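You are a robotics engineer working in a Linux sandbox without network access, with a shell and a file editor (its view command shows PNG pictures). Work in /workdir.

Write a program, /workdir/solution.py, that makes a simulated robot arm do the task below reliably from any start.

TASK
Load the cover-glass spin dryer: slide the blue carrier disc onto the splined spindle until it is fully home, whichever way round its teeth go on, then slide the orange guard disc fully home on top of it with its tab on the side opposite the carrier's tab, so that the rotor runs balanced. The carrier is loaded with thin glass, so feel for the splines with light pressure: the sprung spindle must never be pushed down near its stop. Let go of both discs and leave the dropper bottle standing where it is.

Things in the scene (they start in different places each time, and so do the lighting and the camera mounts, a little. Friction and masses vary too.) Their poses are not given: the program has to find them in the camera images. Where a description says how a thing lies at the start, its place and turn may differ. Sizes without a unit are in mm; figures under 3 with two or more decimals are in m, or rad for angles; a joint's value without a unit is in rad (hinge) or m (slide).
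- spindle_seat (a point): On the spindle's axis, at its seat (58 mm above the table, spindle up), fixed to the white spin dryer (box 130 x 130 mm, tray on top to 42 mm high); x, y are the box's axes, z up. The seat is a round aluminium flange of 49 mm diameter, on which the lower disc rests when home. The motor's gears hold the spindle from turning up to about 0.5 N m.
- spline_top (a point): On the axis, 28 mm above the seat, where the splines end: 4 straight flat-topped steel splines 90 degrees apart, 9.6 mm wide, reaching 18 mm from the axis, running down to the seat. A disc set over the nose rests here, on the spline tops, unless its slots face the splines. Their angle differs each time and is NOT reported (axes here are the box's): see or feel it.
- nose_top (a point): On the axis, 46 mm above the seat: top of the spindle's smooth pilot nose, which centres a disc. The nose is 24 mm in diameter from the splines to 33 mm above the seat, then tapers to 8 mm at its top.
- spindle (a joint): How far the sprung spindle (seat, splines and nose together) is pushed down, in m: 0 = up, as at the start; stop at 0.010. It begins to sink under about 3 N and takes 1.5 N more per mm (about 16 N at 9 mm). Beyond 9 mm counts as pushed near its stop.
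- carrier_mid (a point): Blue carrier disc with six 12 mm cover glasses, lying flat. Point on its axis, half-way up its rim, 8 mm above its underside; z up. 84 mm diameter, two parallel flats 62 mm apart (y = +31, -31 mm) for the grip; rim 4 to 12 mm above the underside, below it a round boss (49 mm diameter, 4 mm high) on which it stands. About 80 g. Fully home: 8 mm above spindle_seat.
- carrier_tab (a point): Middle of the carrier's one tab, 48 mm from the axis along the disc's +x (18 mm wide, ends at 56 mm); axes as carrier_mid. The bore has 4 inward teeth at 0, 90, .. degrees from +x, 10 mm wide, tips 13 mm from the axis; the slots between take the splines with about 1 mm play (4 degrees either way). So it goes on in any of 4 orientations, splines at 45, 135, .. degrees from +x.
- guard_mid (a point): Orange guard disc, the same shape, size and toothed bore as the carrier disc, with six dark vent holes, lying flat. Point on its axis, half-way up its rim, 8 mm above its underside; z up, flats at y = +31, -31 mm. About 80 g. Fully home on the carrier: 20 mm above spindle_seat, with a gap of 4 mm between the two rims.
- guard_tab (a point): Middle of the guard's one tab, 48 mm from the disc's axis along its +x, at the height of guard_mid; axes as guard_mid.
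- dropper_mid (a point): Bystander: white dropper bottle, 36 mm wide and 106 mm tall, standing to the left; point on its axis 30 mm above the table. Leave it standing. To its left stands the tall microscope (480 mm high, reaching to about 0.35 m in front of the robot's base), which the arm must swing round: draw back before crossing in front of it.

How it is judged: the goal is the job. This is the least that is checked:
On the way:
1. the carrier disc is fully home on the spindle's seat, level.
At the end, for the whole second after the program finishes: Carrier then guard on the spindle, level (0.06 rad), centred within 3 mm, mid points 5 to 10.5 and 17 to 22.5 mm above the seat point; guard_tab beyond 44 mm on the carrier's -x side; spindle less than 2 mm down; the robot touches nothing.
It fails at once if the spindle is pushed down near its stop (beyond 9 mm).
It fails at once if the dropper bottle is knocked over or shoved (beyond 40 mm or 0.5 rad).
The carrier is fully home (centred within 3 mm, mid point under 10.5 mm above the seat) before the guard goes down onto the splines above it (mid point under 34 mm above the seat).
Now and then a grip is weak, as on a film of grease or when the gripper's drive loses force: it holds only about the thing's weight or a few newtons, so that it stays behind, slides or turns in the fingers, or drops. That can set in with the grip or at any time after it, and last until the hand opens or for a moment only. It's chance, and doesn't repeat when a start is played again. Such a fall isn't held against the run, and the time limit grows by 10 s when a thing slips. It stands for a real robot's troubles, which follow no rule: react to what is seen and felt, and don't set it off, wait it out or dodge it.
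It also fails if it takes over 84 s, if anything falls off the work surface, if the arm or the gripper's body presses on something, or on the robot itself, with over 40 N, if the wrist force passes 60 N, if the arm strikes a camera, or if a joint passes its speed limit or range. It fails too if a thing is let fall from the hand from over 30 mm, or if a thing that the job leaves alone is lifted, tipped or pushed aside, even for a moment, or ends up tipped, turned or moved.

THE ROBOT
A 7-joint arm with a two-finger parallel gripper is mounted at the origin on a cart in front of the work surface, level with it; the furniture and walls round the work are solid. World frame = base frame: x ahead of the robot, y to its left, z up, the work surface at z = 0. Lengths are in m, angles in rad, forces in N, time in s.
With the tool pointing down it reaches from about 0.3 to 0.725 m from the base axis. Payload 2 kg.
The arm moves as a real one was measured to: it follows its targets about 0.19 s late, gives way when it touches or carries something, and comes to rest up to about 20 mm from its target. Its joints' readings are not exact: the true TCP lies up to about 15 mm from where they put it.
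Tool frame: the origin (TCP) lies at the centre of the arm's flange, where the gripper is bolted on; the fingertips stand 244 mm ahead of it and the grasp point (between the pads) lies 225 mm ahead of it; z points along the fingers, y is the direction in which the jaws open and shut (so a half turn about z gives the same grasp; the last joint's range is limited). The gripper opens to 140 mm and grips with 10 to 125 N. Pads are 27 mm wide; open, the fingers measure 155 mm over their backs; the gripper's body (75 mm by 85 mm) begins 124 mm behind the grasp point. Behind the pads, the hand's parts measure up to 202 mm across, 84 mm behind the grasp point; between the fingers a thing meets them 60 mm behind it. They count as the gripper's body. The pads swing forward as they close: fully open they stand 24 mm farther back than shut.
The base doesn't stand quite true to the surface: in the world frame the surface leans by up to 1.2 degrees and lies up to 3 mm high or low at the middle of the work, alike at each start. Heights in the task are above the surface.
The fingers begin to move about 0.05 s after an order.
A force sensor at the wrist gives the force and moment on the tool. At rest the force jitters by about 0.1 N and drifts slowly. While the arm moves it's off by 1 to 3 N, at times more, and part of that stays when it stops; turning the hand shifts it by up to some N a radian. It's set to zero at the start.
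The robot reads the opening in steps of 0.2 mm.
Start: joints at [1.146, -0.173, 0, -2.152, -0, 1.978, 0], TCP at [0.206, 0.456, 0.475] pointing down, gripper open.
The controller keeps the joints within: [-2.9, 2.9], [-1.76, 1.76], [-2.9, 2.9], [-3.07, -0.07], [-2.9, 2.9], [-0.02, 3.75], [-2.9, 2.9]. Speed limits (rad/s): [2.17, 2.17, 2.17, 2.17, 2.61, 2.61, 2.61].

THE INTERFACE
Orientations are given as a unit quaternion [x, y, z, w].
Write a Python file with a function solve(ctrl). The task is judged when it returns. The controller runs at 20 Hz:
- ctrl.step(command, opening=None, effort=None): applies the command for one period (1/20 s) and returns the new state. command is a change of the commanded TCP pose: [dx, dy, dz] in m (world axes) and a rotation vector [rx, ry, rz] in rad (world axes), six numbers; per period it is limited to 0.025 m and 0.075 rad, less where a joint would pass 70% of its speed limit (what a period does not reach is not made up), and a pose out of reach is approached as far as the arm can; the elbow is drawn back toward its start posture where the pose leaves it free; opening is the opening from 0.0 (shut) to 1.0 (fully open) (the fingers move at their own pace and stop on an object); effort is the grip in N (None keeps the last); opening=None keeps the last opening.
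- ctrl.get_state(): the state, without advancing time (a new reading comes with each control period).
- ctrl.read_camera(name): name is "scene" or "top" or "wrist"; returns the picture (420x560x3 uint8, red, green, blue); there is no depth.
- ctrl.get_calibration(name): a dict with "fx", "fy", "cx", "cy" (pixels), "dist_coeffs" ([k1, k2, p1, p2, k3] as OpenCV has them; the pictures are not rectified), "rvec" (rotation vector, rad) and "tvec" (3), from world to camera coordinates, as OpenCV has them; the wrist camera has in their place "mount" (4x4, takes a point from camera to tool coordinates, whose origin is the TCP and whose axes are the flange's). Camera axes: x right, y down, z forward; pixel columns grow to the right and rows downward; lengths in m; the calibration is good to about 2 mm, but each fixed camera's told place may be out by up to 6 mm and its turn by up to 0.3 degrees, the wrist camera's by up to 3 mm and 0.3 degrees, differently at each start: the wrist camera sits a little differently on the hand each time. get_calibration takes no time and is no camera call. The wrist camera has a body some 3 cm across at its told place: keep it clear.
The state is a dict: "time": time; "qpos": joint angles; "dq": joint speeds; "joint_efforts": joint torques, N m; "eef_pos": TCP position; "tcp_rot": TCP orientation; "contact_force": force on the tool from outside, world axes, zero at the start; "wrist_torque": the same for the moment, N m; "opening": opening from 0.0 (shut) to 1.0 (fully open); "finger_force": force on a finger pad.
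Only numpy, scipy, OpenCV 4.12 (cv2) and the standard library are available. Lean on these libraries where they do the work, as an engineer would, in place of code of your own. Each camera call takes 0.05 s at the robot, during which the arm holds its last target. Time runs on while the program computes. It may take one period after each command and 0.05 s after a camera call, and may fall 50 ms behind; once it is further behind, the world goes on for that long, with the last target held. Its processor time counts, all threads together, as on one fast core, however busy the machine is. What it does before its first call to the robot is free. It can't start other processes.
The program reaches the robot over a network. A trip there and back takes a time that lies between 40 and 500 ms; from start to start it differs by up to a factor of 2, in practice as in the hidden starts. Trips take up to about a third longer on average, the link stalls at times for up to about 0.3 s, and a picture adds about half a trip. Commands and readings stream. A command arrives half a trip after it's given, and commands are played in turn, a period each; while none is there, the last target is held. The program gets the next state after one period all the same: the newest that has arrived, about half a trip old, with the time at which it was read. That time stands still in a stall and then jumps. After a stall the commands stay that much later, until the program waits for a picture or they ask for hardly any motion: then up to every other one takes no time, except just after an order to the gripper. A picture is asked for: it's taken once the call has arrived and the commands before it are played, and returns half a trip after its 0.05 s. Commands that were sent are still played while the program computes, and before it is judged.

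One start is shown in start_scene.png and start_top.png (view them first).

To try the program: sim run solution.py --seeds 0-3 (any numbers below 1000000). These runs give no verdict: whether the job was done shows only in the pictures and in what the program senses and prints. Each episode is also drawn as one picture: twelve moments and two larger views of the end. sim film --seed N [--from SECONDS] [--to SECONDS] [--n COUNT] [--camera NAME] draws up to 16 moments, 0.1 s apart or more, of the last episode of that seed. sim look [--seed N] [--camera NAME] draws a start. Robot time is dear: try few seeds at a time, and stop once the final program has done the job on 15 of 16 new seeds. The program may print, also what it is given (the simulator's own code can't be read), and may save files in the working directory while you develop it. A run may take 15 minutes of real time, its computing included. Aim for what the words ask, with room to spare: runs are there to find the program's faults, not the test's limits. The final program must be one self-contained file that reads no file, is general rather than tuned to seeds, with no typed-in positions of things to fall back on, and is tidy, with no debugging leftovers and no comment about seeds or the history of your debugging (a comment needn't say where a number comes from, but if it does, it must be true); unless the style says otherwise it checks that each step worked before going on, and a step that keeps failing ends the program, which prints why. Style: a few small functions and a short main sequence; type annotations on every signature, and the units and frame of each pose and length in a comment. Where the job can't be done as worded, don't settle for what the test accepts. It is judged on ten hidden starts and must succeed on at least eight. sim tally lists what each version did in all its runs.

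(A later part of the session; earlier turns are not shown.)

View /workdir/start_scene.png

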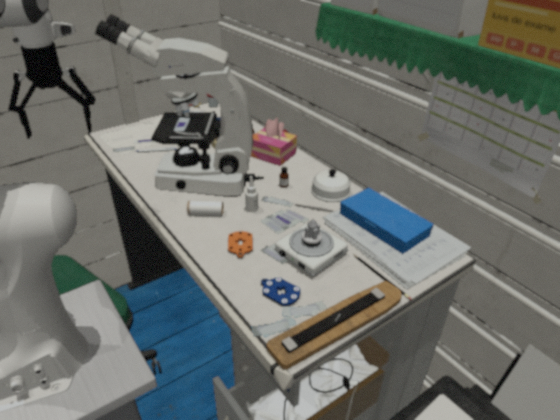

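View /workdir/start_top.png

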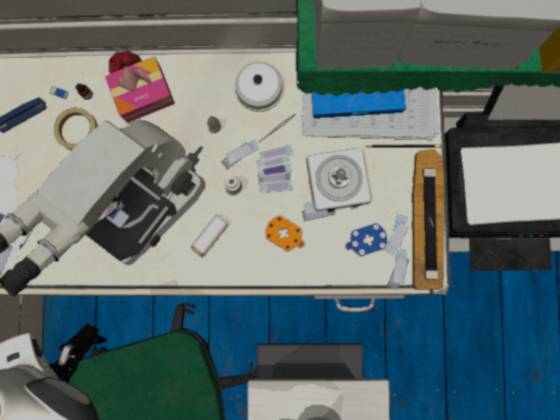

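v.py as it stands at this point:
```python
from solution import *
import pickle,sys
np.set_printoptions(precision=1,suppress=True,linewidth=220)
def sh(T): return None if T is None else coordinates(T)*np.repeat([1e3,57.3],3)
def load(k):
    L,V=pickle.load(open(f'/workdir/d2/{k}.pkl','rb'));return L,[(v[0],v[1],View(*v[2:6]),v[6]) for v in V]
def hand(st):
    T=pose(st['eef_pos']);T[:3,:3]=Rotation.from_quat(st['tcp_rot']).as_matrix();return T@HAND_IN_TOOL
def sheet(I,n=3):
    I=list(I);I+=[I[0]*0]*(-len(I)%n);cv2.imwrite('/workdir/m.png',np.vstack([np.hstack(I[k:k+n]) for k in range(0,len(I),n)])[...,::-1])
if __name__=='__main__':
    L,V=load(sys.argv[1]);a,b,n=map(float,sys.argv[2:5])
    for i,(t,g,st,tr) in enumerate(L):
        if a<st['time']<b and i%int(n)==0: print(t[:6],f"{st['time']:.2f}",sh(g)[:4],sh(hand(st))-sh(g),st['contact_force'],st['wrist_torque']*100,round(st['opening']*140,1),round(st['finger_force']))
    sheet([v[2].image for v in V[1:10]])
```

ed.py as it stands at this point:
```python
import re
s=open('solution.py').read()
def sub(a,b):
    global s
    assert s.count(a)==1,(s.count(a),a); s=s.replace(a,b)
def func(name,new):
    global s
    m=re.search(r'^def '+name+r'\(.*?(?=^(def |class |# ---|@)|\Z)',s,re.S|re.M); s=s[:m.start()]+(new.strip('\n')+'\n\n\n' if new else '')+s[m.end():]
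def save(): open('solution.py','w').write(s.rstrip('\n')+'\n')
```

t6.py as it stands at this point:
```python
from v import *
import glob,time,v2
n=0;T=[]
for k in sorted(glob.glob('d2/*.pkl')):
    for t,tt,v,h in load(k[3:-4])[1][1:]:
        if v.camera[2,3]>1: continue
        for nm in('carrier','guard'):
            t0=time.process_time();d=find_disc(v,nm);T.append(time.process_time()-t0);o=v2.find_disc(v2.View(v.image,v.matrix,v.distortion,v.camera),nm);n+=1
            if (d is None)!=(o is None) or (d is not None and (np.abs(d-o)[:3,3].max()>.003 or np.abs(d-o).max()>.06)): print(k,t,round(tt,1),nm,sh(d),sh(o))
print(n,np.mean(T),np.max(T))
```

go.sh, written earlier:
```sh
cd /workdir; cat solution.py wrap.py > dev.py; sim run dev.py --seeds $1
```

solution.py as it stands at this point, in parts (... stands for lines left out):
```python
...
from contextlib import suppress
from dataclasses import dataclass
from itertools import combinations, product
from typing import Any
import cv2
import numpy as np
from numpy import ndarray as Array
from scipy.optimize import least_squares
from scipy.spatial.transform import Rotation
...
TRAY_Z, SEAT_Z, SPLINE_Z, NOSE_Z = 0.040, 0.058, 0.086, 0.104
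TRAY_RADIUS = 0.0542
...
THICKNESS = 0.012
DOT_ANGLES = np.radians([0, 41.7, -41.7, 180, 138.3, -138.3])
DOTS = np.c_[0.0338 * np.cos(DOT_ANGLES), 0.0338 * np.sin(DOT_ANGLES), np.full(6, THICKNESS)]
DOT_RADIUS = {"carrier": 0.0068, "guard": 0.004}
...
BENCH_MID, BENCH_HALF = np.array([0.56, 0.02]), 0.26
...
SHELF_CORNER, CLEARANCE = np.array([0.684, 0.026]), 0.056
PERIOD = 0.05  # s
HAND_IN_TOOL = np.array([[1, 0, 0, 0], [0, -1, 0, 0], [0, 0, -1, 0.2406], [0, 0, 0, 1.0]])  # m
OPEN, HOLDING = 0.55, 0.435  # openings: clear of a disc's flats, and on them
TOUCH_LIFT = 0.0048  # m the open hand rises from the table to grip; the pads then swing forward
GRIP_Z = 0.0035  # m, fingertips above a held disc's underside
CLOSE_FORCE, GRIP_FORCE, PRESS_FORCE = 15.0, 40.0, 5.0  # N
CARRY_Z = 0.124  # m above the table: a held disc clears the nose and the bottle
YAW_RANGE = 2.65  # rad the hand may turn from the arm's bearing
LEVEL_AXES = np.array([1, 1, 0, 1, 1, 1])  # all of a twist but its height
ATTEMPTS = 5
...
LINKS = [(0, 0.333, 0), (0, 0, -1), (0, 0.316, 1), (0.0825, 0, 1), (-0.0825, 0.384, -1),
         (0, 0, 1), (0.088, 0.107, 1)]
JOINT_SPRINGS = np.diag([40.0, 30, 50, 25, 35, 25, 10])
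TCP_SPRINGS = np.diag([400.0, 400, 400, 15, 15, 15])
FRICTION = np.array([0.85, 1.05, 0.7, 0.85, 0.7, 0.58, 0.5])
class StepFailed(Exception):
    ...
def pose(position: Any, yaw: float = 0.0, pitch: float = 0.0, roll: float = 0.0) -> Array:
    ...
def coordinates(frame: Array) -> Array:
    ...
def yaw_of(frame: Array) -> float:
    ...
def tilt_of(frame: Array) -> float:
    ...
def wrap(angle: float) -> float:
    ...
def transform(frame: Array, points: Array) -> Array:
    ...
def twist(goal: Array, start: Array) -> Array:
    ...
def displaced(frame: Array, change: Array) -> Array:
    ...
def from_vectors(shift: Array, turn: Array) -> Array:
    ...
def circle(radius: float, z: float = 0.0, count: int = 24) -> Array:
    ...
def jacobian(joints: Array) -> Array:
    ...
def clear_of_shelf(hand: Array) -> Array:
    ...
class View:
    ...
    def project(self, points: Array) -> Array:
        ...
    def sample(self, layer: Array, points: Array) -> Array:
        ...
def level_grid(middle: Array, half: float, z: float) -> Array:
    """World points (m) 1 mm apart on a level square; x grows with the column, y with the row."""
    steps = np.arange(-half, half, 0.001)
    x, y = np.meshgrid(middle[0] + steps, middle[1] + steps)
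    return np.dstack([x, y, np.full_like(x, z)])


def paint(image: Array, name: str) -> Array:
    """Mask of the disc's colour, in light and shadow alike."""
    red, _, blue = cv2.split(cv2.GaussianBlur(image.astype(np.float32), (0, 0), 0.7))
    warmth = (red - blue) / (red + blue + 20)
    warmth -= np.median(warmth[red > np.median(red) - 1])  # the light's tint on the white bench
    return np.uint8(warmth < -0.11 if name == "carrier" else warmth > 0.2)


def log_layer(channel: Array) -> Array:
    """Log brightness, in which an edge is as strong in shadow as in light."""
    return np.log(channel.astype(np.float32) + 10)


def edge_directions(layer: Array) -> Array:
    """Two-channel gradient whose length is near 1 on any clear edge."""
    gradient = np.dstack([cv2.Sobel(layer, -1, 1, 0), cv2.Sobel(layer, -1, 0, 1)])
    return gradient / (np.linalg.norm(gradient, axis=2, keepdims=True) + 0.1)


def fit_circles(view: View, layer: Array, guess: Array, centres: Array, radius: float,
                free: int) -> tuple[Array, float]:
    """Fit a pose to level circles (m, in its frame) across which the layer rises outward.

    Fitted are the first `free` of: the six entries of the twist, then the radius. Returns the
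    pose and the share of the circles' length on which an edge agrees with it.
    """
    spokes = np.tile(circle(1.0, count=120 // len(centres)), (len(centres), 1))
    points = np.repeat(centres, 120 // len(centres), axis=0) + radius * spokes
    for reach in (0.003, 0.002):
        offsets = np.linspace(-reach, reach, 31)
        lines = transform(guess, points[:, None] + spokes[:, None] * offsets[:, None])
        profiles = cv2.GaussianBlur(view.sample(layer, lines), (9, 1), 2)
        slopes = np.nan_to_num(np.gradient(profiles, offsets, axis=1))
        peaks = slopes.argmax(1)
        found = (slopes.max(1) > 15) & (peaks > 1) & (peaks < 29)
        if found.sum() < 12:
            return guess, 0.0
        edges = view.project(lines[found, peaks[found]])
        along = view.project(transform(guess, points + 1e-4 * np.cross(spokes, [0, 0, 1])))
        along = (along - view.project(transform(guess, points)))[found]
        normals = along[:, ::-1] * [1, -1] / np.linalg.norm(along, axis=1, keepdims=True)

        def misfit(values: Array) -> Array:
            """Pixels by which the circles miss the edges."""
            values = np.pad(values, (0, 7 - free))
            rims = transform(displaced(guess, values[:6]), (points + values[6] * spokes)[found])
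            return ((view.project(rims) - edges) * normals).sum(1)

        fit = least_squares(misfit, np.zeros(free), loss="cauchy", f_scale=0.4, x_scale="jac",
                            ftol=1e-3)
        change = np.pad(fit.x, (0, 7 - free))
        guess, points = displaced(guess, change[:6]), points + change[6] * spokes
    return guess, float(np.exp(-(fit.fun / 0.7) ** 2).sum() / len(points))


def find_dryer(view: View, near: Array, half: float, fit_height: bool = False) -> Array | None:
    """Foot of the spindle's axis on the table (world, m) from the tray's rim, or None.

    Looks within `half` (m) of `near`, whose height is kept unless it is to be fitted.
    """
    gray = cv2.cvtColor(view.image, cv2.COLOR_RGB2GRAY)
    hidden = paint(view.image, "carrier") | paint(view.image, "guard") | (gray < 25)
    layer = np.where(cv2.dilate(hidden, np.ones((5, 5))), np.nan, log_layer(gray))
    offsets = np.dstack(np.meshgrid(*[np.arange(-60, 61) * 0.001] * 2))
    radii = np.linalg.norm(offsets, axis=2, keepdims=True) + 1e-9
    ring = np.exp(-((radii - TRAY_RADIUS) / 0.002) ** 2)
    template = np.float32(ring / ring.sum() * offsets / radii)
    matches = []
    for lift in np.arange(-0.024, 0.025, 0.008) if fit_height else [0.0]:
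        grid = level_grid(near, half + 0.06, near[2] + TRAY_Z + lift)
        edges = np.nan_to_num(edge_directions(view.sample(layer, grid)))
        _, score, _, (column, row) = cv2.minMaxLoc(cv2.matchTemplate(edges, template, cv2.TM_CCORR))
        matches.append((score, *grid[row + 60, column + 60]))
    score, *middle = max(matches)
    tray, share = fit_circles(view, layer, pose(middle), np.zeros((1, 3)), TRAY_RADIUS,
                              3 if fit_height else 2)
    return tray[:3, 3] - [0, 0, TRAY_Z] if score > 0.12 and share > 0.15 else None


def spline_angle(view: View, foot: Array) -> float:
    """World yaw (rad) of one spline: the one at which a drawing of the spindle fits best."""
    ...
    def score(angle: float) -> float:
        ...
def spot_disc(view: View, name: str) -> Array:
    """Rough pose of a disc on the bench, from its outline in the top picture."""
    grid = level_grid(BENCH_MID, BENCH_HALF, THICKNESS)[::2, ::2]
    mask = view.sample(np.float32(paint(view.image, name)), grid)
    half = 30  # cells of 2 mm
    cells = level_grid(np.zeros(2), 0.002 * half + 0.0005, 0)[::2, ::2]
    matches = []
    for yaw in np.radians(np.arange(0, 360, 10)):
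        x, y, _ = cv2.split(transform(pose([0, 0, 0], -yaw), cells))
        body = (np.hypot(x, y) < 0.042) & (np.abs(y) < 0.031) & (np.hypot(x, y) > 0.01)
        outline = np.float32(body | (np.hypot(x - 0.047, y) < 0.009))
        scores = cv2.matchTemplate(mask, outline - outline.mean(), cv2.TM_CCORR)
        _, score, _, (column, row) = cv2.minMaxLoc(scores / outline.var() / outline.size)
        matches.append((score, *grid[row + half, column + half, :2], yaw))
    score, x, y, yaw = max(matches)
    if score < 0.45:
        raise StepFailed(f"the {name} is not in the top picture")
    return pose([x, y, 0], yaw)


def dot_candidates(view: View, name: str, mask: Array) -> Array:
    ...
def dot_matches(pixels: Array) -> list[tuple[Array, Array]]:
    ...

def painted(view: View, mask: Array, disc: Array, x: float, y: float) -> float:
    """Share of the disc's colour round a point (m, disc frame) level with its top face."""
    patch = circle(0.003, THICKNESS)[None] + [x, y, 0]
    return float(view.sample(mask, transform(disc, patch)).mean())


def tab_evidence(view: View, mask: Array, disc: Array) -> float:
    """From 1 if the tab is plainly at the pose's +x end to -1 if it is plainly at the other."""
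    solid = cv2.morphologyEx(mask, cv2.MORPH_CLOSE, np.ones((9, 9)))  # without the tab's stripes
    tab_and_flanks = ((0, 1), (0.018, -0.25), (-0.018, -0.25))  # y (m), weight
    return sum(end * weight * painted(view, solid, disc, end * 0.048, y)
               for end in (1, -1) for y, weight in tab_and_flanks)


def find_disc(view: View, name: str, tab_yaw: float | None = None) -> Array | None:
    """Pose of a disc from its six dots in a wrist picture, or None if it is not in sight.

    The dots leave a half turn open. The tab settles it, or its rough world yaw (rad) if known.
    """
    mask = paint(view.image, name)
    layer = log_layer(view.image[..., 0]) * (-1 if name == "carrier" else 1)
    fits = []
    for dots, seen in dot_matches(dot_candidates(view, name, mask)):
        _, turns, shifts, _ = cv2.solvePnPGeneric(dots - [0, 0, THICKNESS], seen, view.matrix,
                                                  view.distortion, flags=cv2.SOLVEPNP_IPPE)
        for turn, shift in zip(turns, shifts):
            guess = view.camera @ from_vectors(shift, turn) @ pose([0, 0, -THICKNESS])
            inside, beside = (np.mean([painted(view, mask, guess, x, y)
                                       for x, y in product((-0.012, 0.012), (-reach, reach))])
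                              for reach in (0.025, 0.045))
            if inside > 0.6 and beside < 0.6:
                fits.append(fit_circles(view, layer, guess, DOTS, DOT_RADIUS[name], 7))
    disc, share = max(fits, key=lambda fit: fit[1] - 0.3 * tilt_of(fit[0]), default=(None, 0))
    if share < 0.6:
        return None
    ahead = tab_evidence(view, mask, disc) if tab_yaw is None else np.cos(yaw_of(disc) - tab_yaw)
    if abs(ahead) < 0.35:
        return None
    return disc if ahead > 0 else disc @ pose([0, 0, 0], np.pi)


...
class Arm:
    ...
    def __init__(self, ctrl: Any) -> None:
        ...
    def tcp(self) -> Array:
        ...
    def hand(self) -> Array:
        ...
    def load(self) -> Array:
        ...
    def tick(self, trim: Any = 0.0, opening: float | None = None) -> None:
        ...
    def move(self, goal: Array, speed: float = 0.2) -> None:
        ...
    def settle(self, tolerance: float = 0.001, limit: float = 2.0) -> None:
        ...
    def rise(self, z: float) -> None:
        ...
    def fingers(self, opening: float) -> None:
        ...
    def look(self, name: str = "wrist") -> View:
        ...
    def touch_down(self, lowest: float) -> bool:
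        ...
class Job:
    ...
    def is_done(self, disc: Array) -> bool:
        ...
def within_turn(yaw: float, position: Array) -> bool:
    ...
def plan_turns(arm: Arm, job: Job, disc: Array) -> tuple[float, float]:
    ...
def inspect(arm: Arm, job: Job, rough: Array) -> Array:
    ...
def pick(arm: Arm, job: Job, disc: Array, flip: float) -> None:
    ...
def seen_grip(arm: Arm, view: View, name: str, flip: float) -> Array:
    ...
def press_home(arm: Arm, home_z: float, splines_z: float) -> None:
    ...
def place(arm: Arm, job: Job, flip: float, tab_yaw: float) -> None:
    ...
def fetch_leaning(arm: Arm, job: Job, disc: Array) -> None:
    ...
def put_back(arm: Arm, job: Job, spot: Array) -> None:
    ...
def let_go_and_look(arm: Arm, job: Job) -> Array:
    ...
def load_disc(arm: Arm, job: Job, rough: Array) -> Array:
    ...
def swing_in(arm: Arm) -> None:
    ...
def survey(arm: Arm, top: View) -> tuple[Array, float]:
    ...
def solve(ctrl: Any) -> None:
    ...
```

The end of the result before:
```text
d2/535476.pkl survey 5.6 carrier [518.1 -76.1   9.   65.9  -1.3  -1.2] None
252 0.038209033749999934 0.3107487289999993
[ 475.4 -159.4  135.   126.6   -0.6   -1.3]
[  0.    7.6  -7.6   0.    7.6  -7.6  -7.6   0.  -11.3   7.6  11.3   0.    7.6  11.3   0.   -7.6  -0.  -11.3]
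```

```bash
cd /workdir; python3 - <<'E'
from v import *
v=load(863697)[1][-1][2];g=from_vectors(np.full(3,np.nan),np.full(3,np.nan));print(painted(v,paint(v.image,'guard'),g,0,0))
E
sim run solution.py --seeds 1007,2000-2004 | grep -v printed
```

```text
0.0
seed 1007: ran (47.24 s, 0.58 s of it while the program computed)
  peaks (forces smoothed over 0.04 s; joint_speed as a share of its limit): {'wrist_N': 9.5, 'joint_speed': 0.47}
    Both discs are home, with their tabs opposite.
seed 2000: ran (10.3 s, 0.24 s of it while the program computed)
  peaks (forces smoothed over 0.04 s; joint_speed as a share of its limit): {'wrist_N': 2.09, 'joint_speed': 0.43}
    Stopped: the carrier is not seen face up in the wrist picture.
seed 2001: ran (43.88 s, 0.96 s of it while the program computed)
  peaks (forces smoothed over 0.04 s; joint_speed as a share of its limit): {'wrist_N': 11.06, 'joint_speed': 0.54}
    Both discs are home, with their tabs opposite.
seed 2002: ran (43.81 s, 0.47 s of it while the program computed)
  peaks (forces smoothed over 0.04 s; joint_speed as a share of its limit): {'wrist_N': 8.86, 'joint_speed': 0.58}
    Both discs are home, with their tabs opposite.
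seed 2003: ran (51.11 s, 0.8 s of it while the program computed)
  peaks (forces smoothed over 0.04 s; joint_speed as a share of its limit): {'wrist_N': 7.04, 'joint_speed': 0.62}
    carrier: the disc slipped out of the fingers
    Both discs are home, with their tabs opposite.
seed 2004: ran (40.79 s, 0.55 s of it while the program computed)
  peaks (forces smoothed over 0.04 s; joint_speed as a share of its limit): {'wrist_N': 7.18, 'joint_speed': 0.65}
    Both discs are home, with their tabs opposite.
seed 1007 drawn, picture: /workdir/pics/film_60_1007.png
seed 2000 drawn, picture: /workdir/pics/film_60_2000.png
seed 2001 drawn, picture: /workdir/pics/film_60_2001.png
seed 2002 drawn, picture: /workdir/pics/film_60_2002.png
seed 2003 drawn, picture: /workdir/pics/film_60_2003.png
seed 2004 drawn, picture: /workdir/pics/film_60_2004.png
6 run
```

```bash
cd /workdir; (cat solution.py; echo '
def pick(*a): raise SystemExit'; cat wrap.py) > dev.py; sim run dev.py --seeds 2000 | tee o.txt; k=$(awk '/ id /{print $2}' o.txt); cat > t8.py <<'E'
from v import *
import solution
V=load(sys.argv[1])[1];I=[];n=sys.argv[2]
f0=solution.fit_circles
def f(*a):
    r=f0(*a);print('   ',sh(a[2]),sh(r[0]),round(r[1],2));return r
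solution.fit_circles=f
for x in V[-3:]:
    v=x[2];m=paint(v.image,n);px=dot_candidates(v,n,m)
    print(len(px),len(dot_matches(px)),sh(find_disc(v,n)))
    im=v.image.copy();im[m>0]=[0,255,0]
    for p in px: cv2.circle(im,tuple(np.int32(p)),2,(255,0,0),-1)
    I+=[cv2.resize(i[100:310,180:390],None,fx=2.2,fy=2.2) for i in (v.image,im)]
sheet(I[0::2]+I[1::2],3)
E
python3 t8.py $k carrier
```

View /workdir/m.png

```text
seed 2000: stopped at 9.00 s: the program stopped with an error, or used up its computing time (9.0 s, 0.24 s of it while the program computed)
  peaks (forces smoothed over 0.04 s; joint_speed as a share of its limit): {'wrist_N': 2.09, 'joint_speed': 0.43}
  printed:
    id 742620
    2.2 find_dryer [624.3 -13.3   0. ] 
    4.5 find_dryer [630.  -26.7   8.6] 
    4.5 survey [630.  -26.7   8.6] 57.0 
    4.5 plan_turns 0.0 102.0 
    9.0 inspect [488.5  85.2   9.3  86.    0.8  -0.4] 
    9.0 plan_turns 0.0 102.0 
seed 2000 drawn, picture: /workdir/pics/film_61_2000.png
1 run
4 0 None
5 0 None
    [490.   88.6   0.6 -97.4   8.7  15.6] [488.5  85.2   9.3 -94.   -0.8   0.4] 0.85
    [482.4  92.6   0.5 -98.8  24.5 -25.5] [486.9  92.4   1.7 -95.3  27.1  -8.7] 0.67
5 1 [488.5  85.2   9.3  86.    0.8  -0.4]
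```

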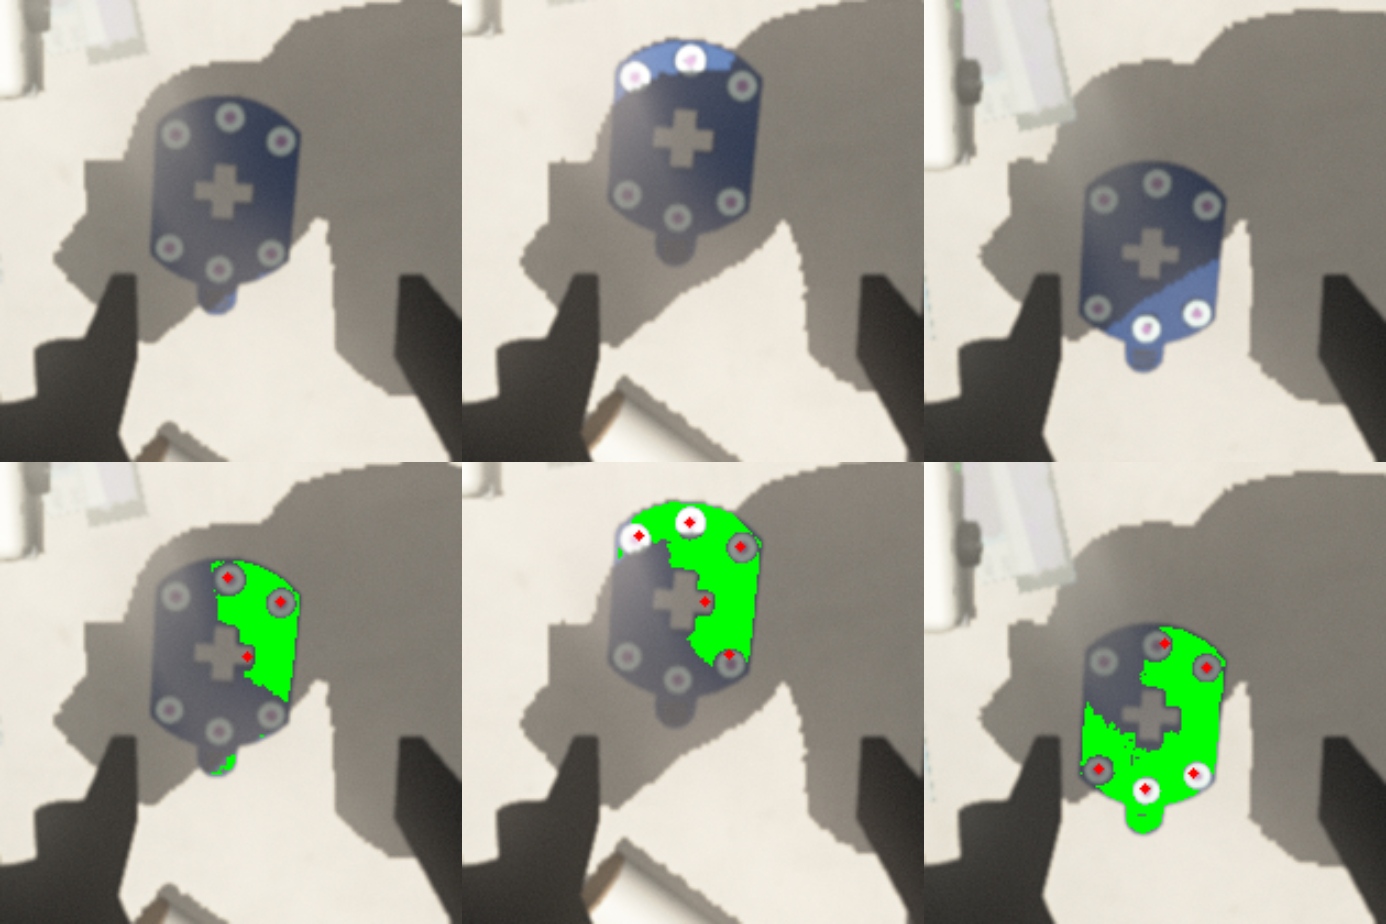

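```bash
cd /workdir; cp solution.py v3.py; cat > e11.py <<'E'
from ed import *
func('paint','''
def paint(image: Array, name: str) -> Array:
    """Strength of the disc's colour, in light and shadow alike: 0 on the bench, at most 1."""
    red, _, blue = cv2.split(cv2.GaussianBlur(image.astype(np.float32), (0, 0), 0.7))
    warmth = (red - blue) / (red + blue + 20)
    warmth -= np.median(warmth[red > np.median(red) - 1])  # the light's tint on the white bench
    return np.clip(warmth / (-0.2 if name == "carrier" else 0.35), 0, 1)
''')
sub('def fit_circles(','''def ring_scores(edges: Array, radius: float, width: float) -> Array:
    """At each pixel, how well edge directions point outward on a ring (pixels) round it; to 1."""
    steps = np.arange(-int(radius + 2 * width), int(radius + 2 * width) + 1)
    x, y = np.meshgrid(steps, steps)
    distance = np.hypot(x, y) + 1e-9
    ring = np.exp(-((distance - radius) / width) ** 2)
    return sum(cv2.filter2D(edges[..., axis], -1, ring / ring.sum() * offset / distance)
               for axis, offset in enumerate((x, y)))


def fit_circles(''')
func('find_dryer','''
def find_dryer(view: View, near: Array, half: float, fit_height: bool = False) -> Array | None:
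    """Foot of the spindle's axis on the table (world, m) from the tray's rim, or None.

    Looks within `half` (m) of `near`, whose height is kept unless it is to be fitted.
    """
    gray = cv2.cvtColor(view.image, cv2.COLOR_RGB2GRAY)
    hidden = (paint(view.image, "carrier") + paint(view.image, "guard") > 0.6) | (gray < 25)
    layer = np.where(cv2.dilate(np.uint8(hidden), np.ones((5, 5))), np.nan, log_layer(gray))
    inner = np.s_[60:-60, 60:-60]  # the grid less a margin that holds the ring
    matches = []
    for lift in np.arange(-0.024, 0.025, 0.008) if fit_height else [0.0]:
        grid = level_grid(near, half + 0.06, near[2] + TRAY_Z + lift)
        edges = np.nan_to_num(edge_directions(view.sample(layer, grid)))
        _, score, _, (column, row) = cv2.minMaxLoc(ring_scores(edges, TRAY_RADIUS * 1000, 2)[inner])
        matches.append((score, *grid[inner][row, column]))
    score, *middle = max(matches)
    tray, share = fit_circles(view, layer, pose(middle), np.zeros((1, 3)), TRAY_RADIUS,
                              3 if fit_height else 2)
    return tray[:3, 3] - [0, 0, TRAY_Z] if score > 0.12 and share > 0.15 else None
''')
sub('mask = view.sample(np.float32(paint(view.image, name)), grid)','colour = view.sample(paint(view.image, name), grid)')
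sub('cv2.matchTemplate(mask, outline','cv2.matchTemplate(colour, outline')
func('dot_candidates','''
def dot_candidates(view: View, name: str, layer: Array, colour: Array) -> Array:
    """Pixels of the best dot-sized hollows of the layer that have the disc's colour round them."""
    edges = edge_directions(cv2.GaussianBlur(layer, (0, 0), 0.8))
    scores = np.max([ring_scores(edges, DOT_RADIUS[name] * view.matrix[0, 0] / distance, 1.3)
                     for distance in (0.23, 0.28, 0.34)], axis=0)  # m from the camera
    peaks = (scores == cv2.dilate(scores, np.ones((11, 11)))) & (scores > 0.35)
    rows, columns = np.nonzero(peaks & (cv2.blur(colour, (41, 41)) > 0.05))
    best = np.argsort(-scores[rows, columns])[:12]
    return np.c_[columns[best], rows[best]].astype(float)
''')
func('painted','''
def painted(view: View, colour: Array, disc: Array, x: float, y: float) -> float:
    """Mean colour strength round a point (m, disc frame) level with the disc's top face."""
    patch = circle(0.003, THICKNESS)[None] + [x, y, 0]
    return float(view.sample(colour, transform(disc, patch)).mean())
''')
func('tab_evidence','''
def tab_evidence(view: View, colour: Array, disc: Array) -> float:
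    """From 1 if the tab is plainly at the pose's +x end to -1 if it is plainly at the other."""
    solid = cv2.morphologyEx(colour, cv2.MORPH_CLOSE, np.ones((9, 9)))  # without the tab's stripes
    evidence = 0.0
    for end in (1, -1):
        tab, flanks, body = (np.mean([painted(view, solid, disc, end * x, side) for side in (y, -y)])
                             for x, y in ((0.048, 0.002), (0.048, 0.018), (0.031, 0.012)))
        evidence += end * np.clip((tab - flanks / 2) / max(body, 0.1), 0, 1)
    return evidence
''')
sub('''    mask = paint(view.image, name)
    layer =''','''    colour = paint(view.image, name)
    layer =''')
sub('dot_candidates(view, name, mask)','dot_candidates(view, name, layer, colour)')
sub('''            inside, beside = (np.mean([painted(view, mask, guess, x, y)
                                       for x, y in product((-0.012, 0.012), (-reach, reach))])
                              for reach in (0.025, 0.045))
            if inside > 0.6 and beside < 0.6:
''','''            inside, beside = (np.mean([painted(view, colour, guess, x, y)
                                       for x, y in product((-0.012, 0.012), (-reach, reach))])
                              for reach in (0.025, 0.045))
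            if inside > beside + 0.1:
''')
sub('tab_evidence(view, mask, disc) if','tab_evidence(view, colour, disc) if')
save()
E
python3 e11.py; awk 'length>100' solution.py; sed -i 's/v2/v3/g' t6.py; python3 t6.py
cat > t9.py <<'E'
from v import *
import glob,v3,t3,solution as S
from multiprocessing import Pool
def flare(v,c,r,amp):
    y,x=np.mgrid[:420,:560];c=c+r.normal(0,30,2);b=np.exp(-((x-c[0])**2+(y-c[1])**2)/2/r.uniform(30,90)**2)[...,None]
    im=v.image*(1-b*amp/400)+b*amp*np.array([1,.93,.86])+r.normal(0,1.5,v.image.shape)
    return View(np.uint8(np.clip(im,0,255)),v.matrix,v.distortion,v.camera)
def job(k):
    r=np.random.default_rng(1);V=load(k[3:-4])[1];o=[]
    ro=find_dryer(V[0][2],np.r_[BENCH_MID,0],.2);f=find_dryer(V[1][2],ro,.035,True);a=spline_angle(V[1][2],f)
    for amp in(50,90):
        w=flare(V[1][2],V[1][2].project(f+[0,0,.06]),r,amp);g=find_dryer(w,ro,.035,True);o.append(('dry',amp,g is not None and np.abs(g-f).max()<.003,g is not None and abs(wrap(4*(spline_angle(w,g)-a)))<.21))
        for t,tt,v,h in V[2:]:
            if v.camera[2,3]>1: continue
            for n in('carrier','guard'):
                d=find_disc(v,n)
                if d is None or np.linalg.norm(d[:2,3]-h[:2,3])>.04: continue
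                w=flare(v,v.project(d[:3,3]),r,amp);res=[]
                for M in(S,v3):
                    e=M.find_disc(w,n,yaw_of(d) if t=='place' else None);res.append('miss' if e is None else 'ok' if np.abs(e-d)[:3,3].max()<.003 and np.abs(e-d).max()<.05 else 'WRONG')
                    if res==['WRONG']: print(k,t,n,sh(e)-sh(d))
                o.append((n,amp,*res))
                if t=='place' and np.linalg.norm(f[:2]-h[:2,3])<.02:
                    g0,g=find_dryer(v,f,.01),find_dryer(w,f,.01);o.append(('ring',amp,None if g is None or g0 is None else np.abs(g-g0).max()<.0015))
    return o
def top(f):
    r=np.random.default_rng(int(f[3:-4]));v=t3.mk(*pickle.load(open(f,'rb'))['top']);o=[]
    for n in('carrier','guard'):
        d=v3.spot_disc(v,n)
        for amp in(0,50,90):
            try: e=spot_disc(flare(v,v.project(d[:3,3]),r,amp),n);o.append(('top',n,amp,np.abs(e-d)[:3,3].max()<.007 and np.abs(e-d).max()<.2))
            except StepFailed: o.append(('top',n,amp,'miss'))
    d=v3.find_dryer(v,np.r_[BENCH_MID,0],.2);g=find_dryer(flare(v,v.project(d),r,90),np.r_[BENCH_MID,0],.2);o.append(('topdry',g is not None and np.abs(g-d).max()<.003))
    return o
from collections import Counter
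cv2.setNumThreads(1)
with Pool(4) as P: C=Counter(tuple(map(str,x)) for o in P.map(job,sorted(glob.glob('d2/*.pkl')))+P.map(top,glob.glob('d0/*.pkl')) for x in o)
for k in sorted(C): print(k,C[k])
E
OMP_NUM_THREADS=1 python3 t9.py
```

```text
        tab, flanks, body = (np.mean([painted(view, solid, disc, end * x, side) for side in (y, -y)])
d2/742620.pkl inspect 7.0 carrier [489.3  83.6   9.3  85.7   1.1  -2.4] None
d2/787204.pkl survey 5.6 carrier [ 423.4 -107.2    6.5   53.7   -1.8   -0.3] None
d2/787204.pkl survey 5.6 guard [417.1 160.5   5.1  67.7   0.2   0.1] None
d2/787204.pkl inspect 30.9 carrier [611.9  98.3  69.9  89.7  -0.8  -1.2] None
d2/822858.pkl let_go_and_look 15.5 carrier [593.3  63.3  46.7  79.6  -4.3 -20.3] None
d2/885399.pkl place 14.6 carrier None [ 463.6 -150.4   23.    85.7  -24.4   20.9]
260 0.0982390193653845 0.25237036699999926
('carrier', '50', 'ok', 'miss') 2
('carrier', '50', 'ok', 'ok') 64
('carrier', '90', 'miss', 'ok') 1
('carrier', '90', 'ok', 'miss') 15
('carrier', '90', 'ok', 'ok') 50
('dry', '50', 'True', 'True') 14
('dry', '90', 'True', 'True') 14
('guard', '50', 'ok', 'ok') 45
('guard', '90', 'ok', 'miss') 6
('guard', '90', 'ok', 'ok') 39
('ring', '50', 'True') 23
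('ring', '90', 'True') 23
('top', 'carrier', '0', 'True') 24
('top', 'carrier', '50', 'True') 24
('top', 'carrier', '90', 'True') 23
('top', 'carrier', '90', 'miss') 1
('top', 'guard', '0', 'True') 24
('top', 'guard', '50', 'True') 24
('top', 'guard', '90', 'True') 24
('topdry', 'True') 24
```

```bash
cd /workdir; python3 - <<'E'
from ed import *
sub('''        tab, flanks, body = (np.mean([painted(view, solid, disc, end * x, side) for side in (y, -y)])
                             for x, y in ((0.048, 0.002), (0.048, 0.018), (0.031, 0.012)))''','''        tab, flanks, body = (np.mean([painted(view, solid, disc, end * x, y) for y in (gap, -gap)])
                             for x, gap in ((0.048, 0.002), (0.048, 0.018), (0.031, 0.012)))''')
save()
E
python3 - <<'E'
from v import *
import glob
for t,tt,v,h in load(742620)[1][2:]:
    d=find_disc(v,'carrier',1.5);print(sh(d),tab_evidence(v,paint(v.image,'carrier'),d) if d is not None else None)
E_=[];R={}
for k in sorted(glob.glob('d2/*.pkl')):
    for t,tt,v,h in load(k[3:-4])[1][2:]:
        if v.camera[2,3]>1 or t=='place': continue
        for n in('carrier','guard'):
            d=find_disc(v,n)
            if d is None or np.linalg.norm(d[:2,3]-h[:2,3])>.04: continue
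            E_.append(tab_evidence(v,paint(v.image,n),d))
            if t=='inspect' and tilt_of(d)<.1:
              for ang in(.5,.75):
                P=np.array([[.05,.05,.012],[.05,-.05,.012],[-.05,.05,.012],[-.05,-.05,.012]]);e=d@pose([0,0,.04],0,ang*.6,ang*.8)
                H=cv2.getPerspectiveTransform(np.float32(v.project(transform(d,P))),np.float32(v.project(transform(e,P))))
                g=find_disc(View(cv2.warpPerspective(v.image,H,(560,420),borderValue=(220,220,215)),v.matrix,v.distortion,v.camera),n)
                R.setdefault((n,ang),[]).append('-' if g is None else 'ok' if np.abs(g-e).max()<.1 else 'BAD')
print(np.sort(E_)[:8].round(2).tolist(),len(E_))
for k in R: print(k,*R[k])
E
```

```text
[489.3  83.6   9.3  85.7   1.1  -2.4] 1.0
[488.9  83.6  10.8  85.8   1.7  -1. ] 0.3189427448460626
[488.5  85.4   8.8  86.    0.7  -0.7] 0.9136856635052117
[0.63, 0.77, 0.82, 0.82, 0.86, 0.87, 0.88, 0.88] 62
('carrier', 0.5) ok ok ok ok ok ok ok ok ok ok ok ok ok ok ok ok ok
('carrier', 0.75) - - - - - - - ok ok ok ok - - ok ok - -
('guard', 0.5) ok ok ok ok ok ok ok ok ok ok ok ok
('guard', 0.75) ok ok ok ok ok ok ok ok ok ok ok ok
```

```bash
cd /workdir; awk 'length>100' solution.py; sim run solution.py --seeds 2000,3000-3004 | grep -v printed
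```

```text
seed 2000: ran (42.89 s, 1.1 s of it while the program computed)
  peaks (forces smoothed over 0.04 s; joint_speed as a share of its limit): {'wrist_N': 9.18, 'joint_speed': 0.6}
    Both discs are home, with their tabs opposite.
seed 3000: ran (43.51 s, 1.19 s of it while the program computed)
  peaks (forces smoothed over 0.04 s; joint_speed as a share of its limit): {'wrist_N': 9.64, 'joint_speed': 0.59}
    Both discs are home, with their tabs opposite.
seed 3001: ran (44.68 s, 1.34 s of it while the program computed)
  peaks (forces smoothed over 0.04 s; joint_speed as a share of its limit): {'wrist_N': 7.76, 'joint_speed': 0.54}
    Both discs are home, with their tabs opposite.
seed 3002: ran (43.58 s, 1.52 s of it while the program computed)
  peaks (forces smoothed over 0.04 s; joint_speed as a share of its limit): {'wrist_N': 8.38, 'joint_speed': 0.61}
    Both discs are home, with their tabs opposite.
seed 3003: ran (44.72 s, 1.19 s of it while the program computed)
  peaks (forces smoothed over 0.04 s; joint_speed as a share of its limit): {'wrist_N': 9.92, 'joint_speed': 0.56}
    Both discs are home, with their tabs opposite.
seed 3004: ran (41.78 s, 1.43 s of it while the program computed)
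  peaks (forces smoothed over 0.04 s; joint_speed as a share of its limit): {'wrist_N': 7.79, 'joint_speed': 0.45}
    Both discs are home, with their tabs opposite.
seed 2000 drawn, picture: /workdir/pics/film_67_2000.png
seed 3000 drawn, picture: /workdir/pics/film_67_3000.png
seed 3001 drawn, picture: /workdir/pics/film_67_3001.png
seed 3002 drawn, picture: /workdir/pics/film_67_3002.png
seed 3003 drawn, picture: /workdir/pics/film_67_3003.png
seed 3004 drawn, picture: /workdir/pics/film_67_3004.png
6 run
```

```bash
cd /workdir; sim run solution.py --seeds 3005-3010 | grep -v printed
```

```text
seed 3005: ran (42.38 s, 1.12 s of it while the program computed)
  peaks (forces smoothed over 0.04 s; joint_speed as a share of its limit): {'wrist_N': 7.75, 'joint_speed': 0.6}
    Both discs are home, with their tabs opposite.
seed 3006: ran (42.83 s, 1.42 s of it while the program computed)
  peaks (forces smoothed over 0.04 s; joint_speed as a share of its limit): {'wrist_N': 5.84, 'joint_speed': 0.56}
    Both discs are home, with their tabs opposite.
seed 3007: ran (45.38 s, 1.12 s of it while the program computed)
  peaks (forces smoothed over 0.04 s; joint_speed as a share of its limit): {'wrist_N': 8.21, 'joint_speed': 0.59}
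    Both discs are home, with their tabs opposite.
seed 3008: ran (43.56 s, 1.34 s of it while the program computed)
  peaks (forces smoothed over 0.04 s; joint_speed as a share of its limit): {'wrist_N': 10.0, 'joint_speed': 0.56}
    Both discs are home, with their tabs opposite.
seed 3009: ran (43.26 s, 1.26 s of it while the program computed)
  peaks (forces smoothed over 0.04 s; joint_speed as a share of its limit): {'wrist_N': 7.16, 'joint_speed': 0.59}
    Both discs are home, with their tabs opposite.
seed 3010: ran (52.84 s, 1.48 s of it while the program computed)
  peaks (forces smoothed over 0.04 s; joint_speed as a share of its limit): {'wrist_N': 8.52, 'joint_speed': 0.59}
    guard: the disc slipped out of the fingers
    Both discs are home, with their tabs opposite.
seed 3005 drawn, picture: /workdir/pics/film_73_3005.png
seed 3006 drawn, picture: /workdir/pics/film_73_3006.png
seed 3007 drawn, picture: /workdir/pics/film_73_3007.png
seed 3008 drawn, picture: /workdir/pics/film_73_3008.png
seed 3009 drawn, picture: /workdir/pics/film_73_3009.png
seed 3010 drawn, picture: /workdir/pics/film_73_3010.png
6 run
```

```bash
cd /workdir; sim run solution.py --seeds 3011-3015 | grep -v printed; python3 - <<'E'
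import cv2,glob,numpy as np
I=[]
for s in range(3000,3016):
    im=cv2.imread(sorted(glob.glob(f'/workdir/pics/film_*_{s}.png'))[-1])
    a=im[760:1060,120:500].copy();b=cv2.resize(im[490:630,1000:1130],(279,300));cv2.putText(a,str(s),(5,25),0,.8,(0,0,255),2);I.append(np.hstack([a,b]))
I+=[I[0]*0]*2
cv2.imwrite('/workdir/m.png',np.vstack([np.hstack(I[k:k+3]) for k in range(0,18,3)]))
E
sim tally | tail -30
```

View /workdir/m.png

```text
seed 3011: ran (45.77 s, 1.41 s of it while the program computed)
  peaks (forces smoothed over 0.04 s; joint_speed as a share of its limit): {'wrist_N': 9.31, 'joint_speed': 0.62}
    carrier: the fingertips did not meet the table beside the disc
    Both discs are home, with their tabs opposite.
seed 3012: ran (43.23 s, 1.45 s of it while the program computed)
  peaks (forces smoothed over 0.04 s; joint_speed as a share of its limit): {'wrist_N': 9.18, 'joint_speed': 0.59}
    Both discs are home, with their tabs opposite.
seed 3013: ran (40.86 s, 1.29 s of it while the program computed)
  peaks (forces smoothed over 0.04 s; joint_speed as a share of its limit): {'wrist_N': 7.06, 'joint_speed': 0.65}
    Both discs are home, with their tabs opposite.
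seed 3014: ran (51.94 s, 1.41 s of it while the program computed)
  peaks (forces smoothed over 0.04 s; joint_speed as a share of its limit): {'wrist_N': 8.98, 'joint_speed': 0.64}
    guard: the disc slipped out of the fingers
    Both discs are home, with their tabs opposite.
seed 3015: ran (41.46 s, 1.31 s of it while the program computed)
  peaks (forces smoothed over 0.04 s; joint_speed as a share of its limit): {'wrist_N': 8.09, 'joint_speed': 0.63}
    Both discs are home, with their tabs opposite.
seed 3011 drawn, picture: /workdir/pics/film_78_3011.png
seed 3012 drawn, picture: /workdir/pics/film_78_3012.png
seed 3013 drawn, picture: /workdir/pics/film_78_3013.png
seed 3014 drawn, picture: /workdir/pics/film_78_3014.png
seed 3015 drawn, picture: /workdir/pics/film_78_3015.png
5 run
versions 1-2: 25 runs
version 3, p1.py: 1 runs, on seeds 0; peak wrist force 20 N, highest fall 0 mm, largest shift of a thing to be left alone 0 mm
version 4, dev.py: 1 runs, on seeds 0; peak wrist force 13 N, highest fall 0 mm, largest shift of a thing to be left alone 0 mm
version 5, dev.py: 1 runs, on seeds 0; peak wrist force 13 N, highest fall 0 mm, largest shift of a thing to be left alone 0 mm
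version 6, dev.py: 3 runs, on seeds 0-2; peak wrist force 10 N, highest fall 0 mm, largest shift of a thing to be left alone 0 mm
version 7, dev.py: 5 runs, on seeds 9,12,14,17,21; peak wrist force 11 N, highest fall 72 mm, largest shift of a thing to be left alone 0 mm
version 8, dev.py: 3 runs, on seeds 3-4,13; peak wrist force 13 N, highest fall 29 mm, largest shift of a thing to be left alone 0 mm
version 9, dev.py: 3 runs, on seeds 4,6,13; peak wrist force 16 N, highest fall 28 mm, largest shift of a thing to be left alone 0 mm
version 10, solution.py: 11 runs, on seeds 1000-1010; peak wrist force 11 N, highest fall 5 mm, largest shift of a thing to be left alone 0 mm
version 11, dev.py: 1 runs, on seeds 1007; peak wrist force 10 N, highest fall 0 mm, largest shift of a thing to be left alone 0 mm
version 12, solution.py: 6 runs, on seeds 1007,2000-2004; peak wrist force 11 N, highest fall 0 mm, largest shift of a thing to be left alone 0 mm
version 13, dev.py: 1 runs, on seeds 2000; peak wrist force 2 N, highest fall 0 mm, largest shift of a thing to be left alone 0 mm
version 14, solution.py as it stands: 17 runs, on seeds 2000,3000-3015; peak wrist force 10 N, highest fall 2 mm, largest shift of a thing to be left alone 0 mm
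```

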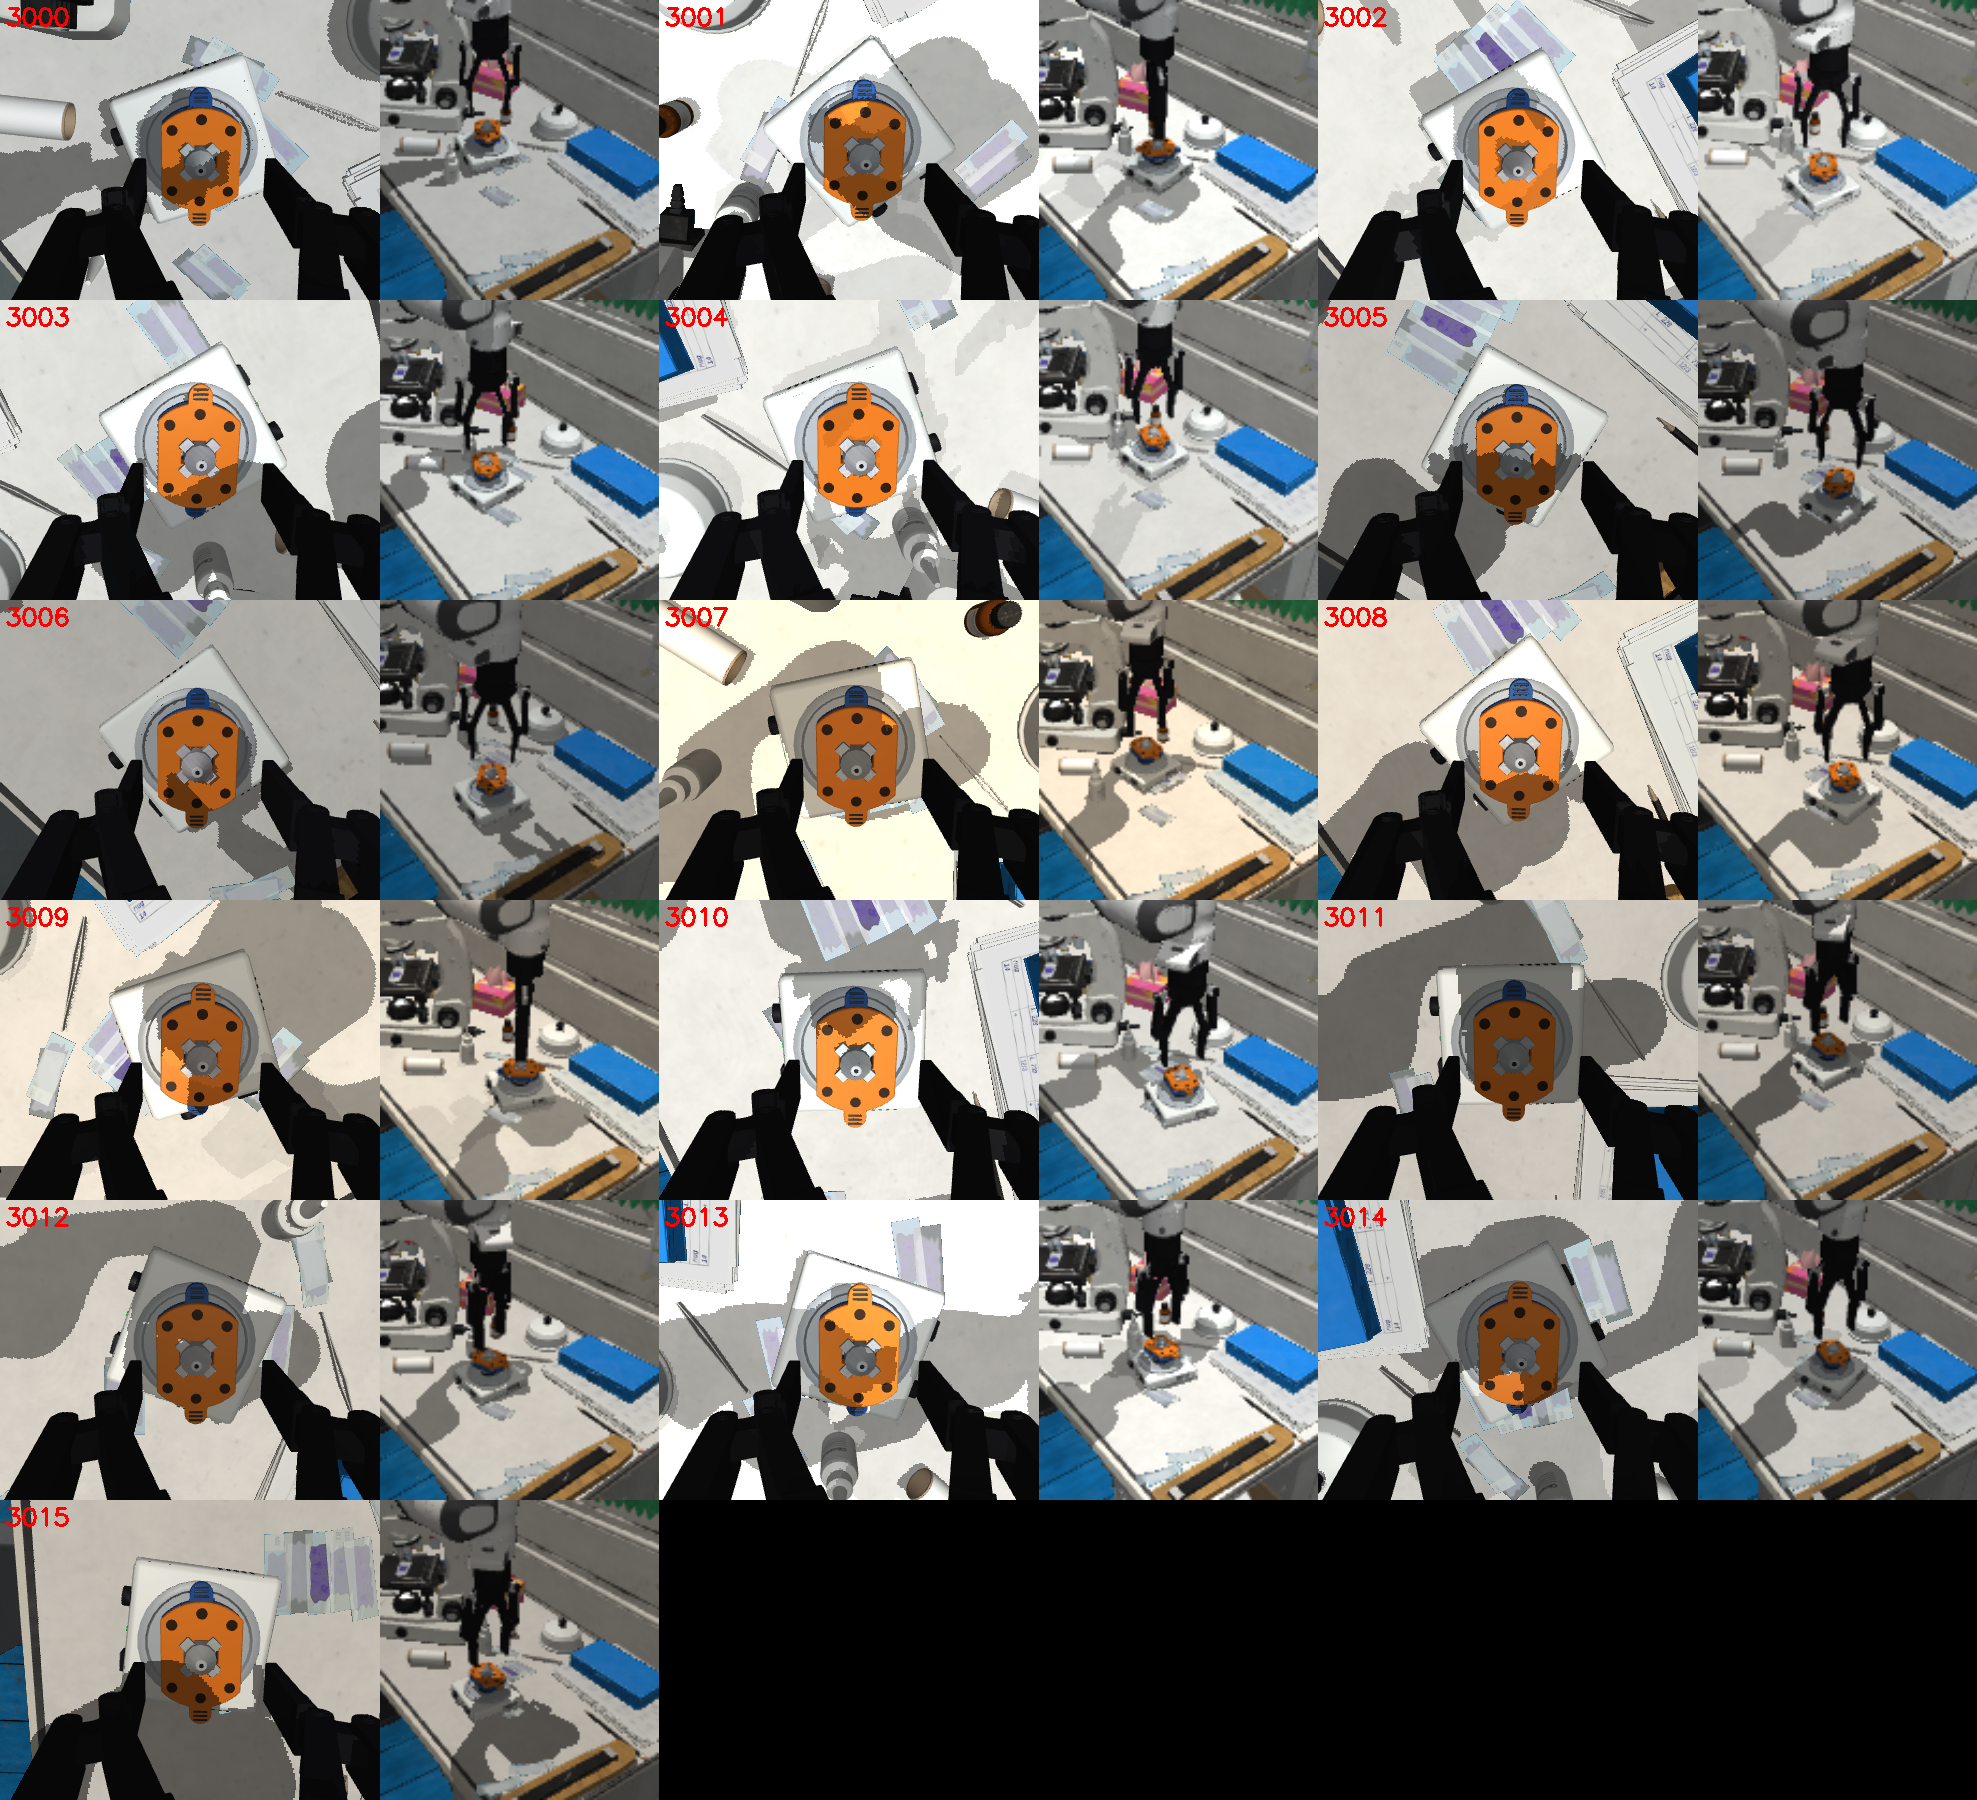

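```bash
cd /workdir; (cat solution.py; echo '
def place(*a): raise SystemExit'; cat wrap.py) > dev.py; sim run dev.py --seeds 3011 | grep -v plan_; python3 - <<'E'
from v import *
import glob
for k in sorted(glob.glob('d2/*.pkl')):
    L,V=load(k[3:-4]);o=[]
    for i in range(1,len(L)):
        if L[i][0]==L[i-1][0]=='pick' and L[i][1][2,3]-L[i-1][1][2,3]>.006:
            v=[x for x in V if x[1]<L[i][2]['time']][-1];ds=[d for n in('carrier','guard') if (d:=find_disc(v[2],n)) is not None]
            d=min(ds,key=lambda d:np.linalg.norm(d[:2,3]-L[i][1][:2,3]));o.append(round(float(hand(L[i-1][2])[2,3]-d[2,3])*1e3,1))
    print(k,o)
E
```

```text
seed 3011: stopped at 12.85 s: the program stopped with an error, or used up its computing time (12.85 s, 0.37 s of it while the program computed)
  peaks (forces smoothed over 0.04 s; joint_speed as a share of its limit): {'wrist_N': 5.49, 'joint_speed': 0.44}
  printed:
    id 696177
    2.2 find_dryer [629.9  70.5   0. ] 
    5.2 find_dryer [642.6  65.2   9.3] 
    5.2 survey [642.6  65.2   9.3] 44.0 
    7.6 inspect [ 503.9 -102.2    3.3 -179.7    0.2    0.1] 
    12.8 pick  [ 503.8 -101.7    9.9    0.4   -0.     0.1]
seed 3011 drawn, picture: /workdir/pics/film_79_3011.png
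1 run
d2/506203.pkl [-1.4]
d2/512159.pkl [1.3, 1.2, -1.1]
d2/535476.pkl [0.0, -1.8]
d2/696177.pkl [1.9]
d2/742620.pkl []
d2/787204.pkl [-0.8, -1.3]
d2/802921.pkl [0.6, -2.1]
d2/822858.pkl [2.6, 3.2, 1.8]
d2/841851.pkl [-0.6, -1.9]
d2/842975.pkl [-0.4, -0.9]
d2/863697.pkl [2.0, 0.3]
d2/885399.pkl [-1.0, -0.3, -3.1]
d2/904784.pkl [1.7, 0.7, 0.2]
d2/919356.pkl [0.6, -0.5]
d2/924962.pkl [-0.7, 0.6, -0.9]
```

```bash
cd /workdir; rm -rf d0 d1 d2 __pycache__ e[0-9]*.py ed.py t[0-9].py p0.py p1.py v.py v[123].py s2.py k.py g.py fit.py fit2.py fake.py tune.py wrap.py inj.py plan.py dev.py go.sh o.txt m.png; ls; sim tally | grep stands
```

```text
pics
solution.py
start_scene.png
start_top.png
version 14, solution.py as it stands: 17 runs, on seeds 2000,3000-3015; peak wrist force 10 N, highest fall 2 mm, largest shift of a thing to be left alone 0 mm
```

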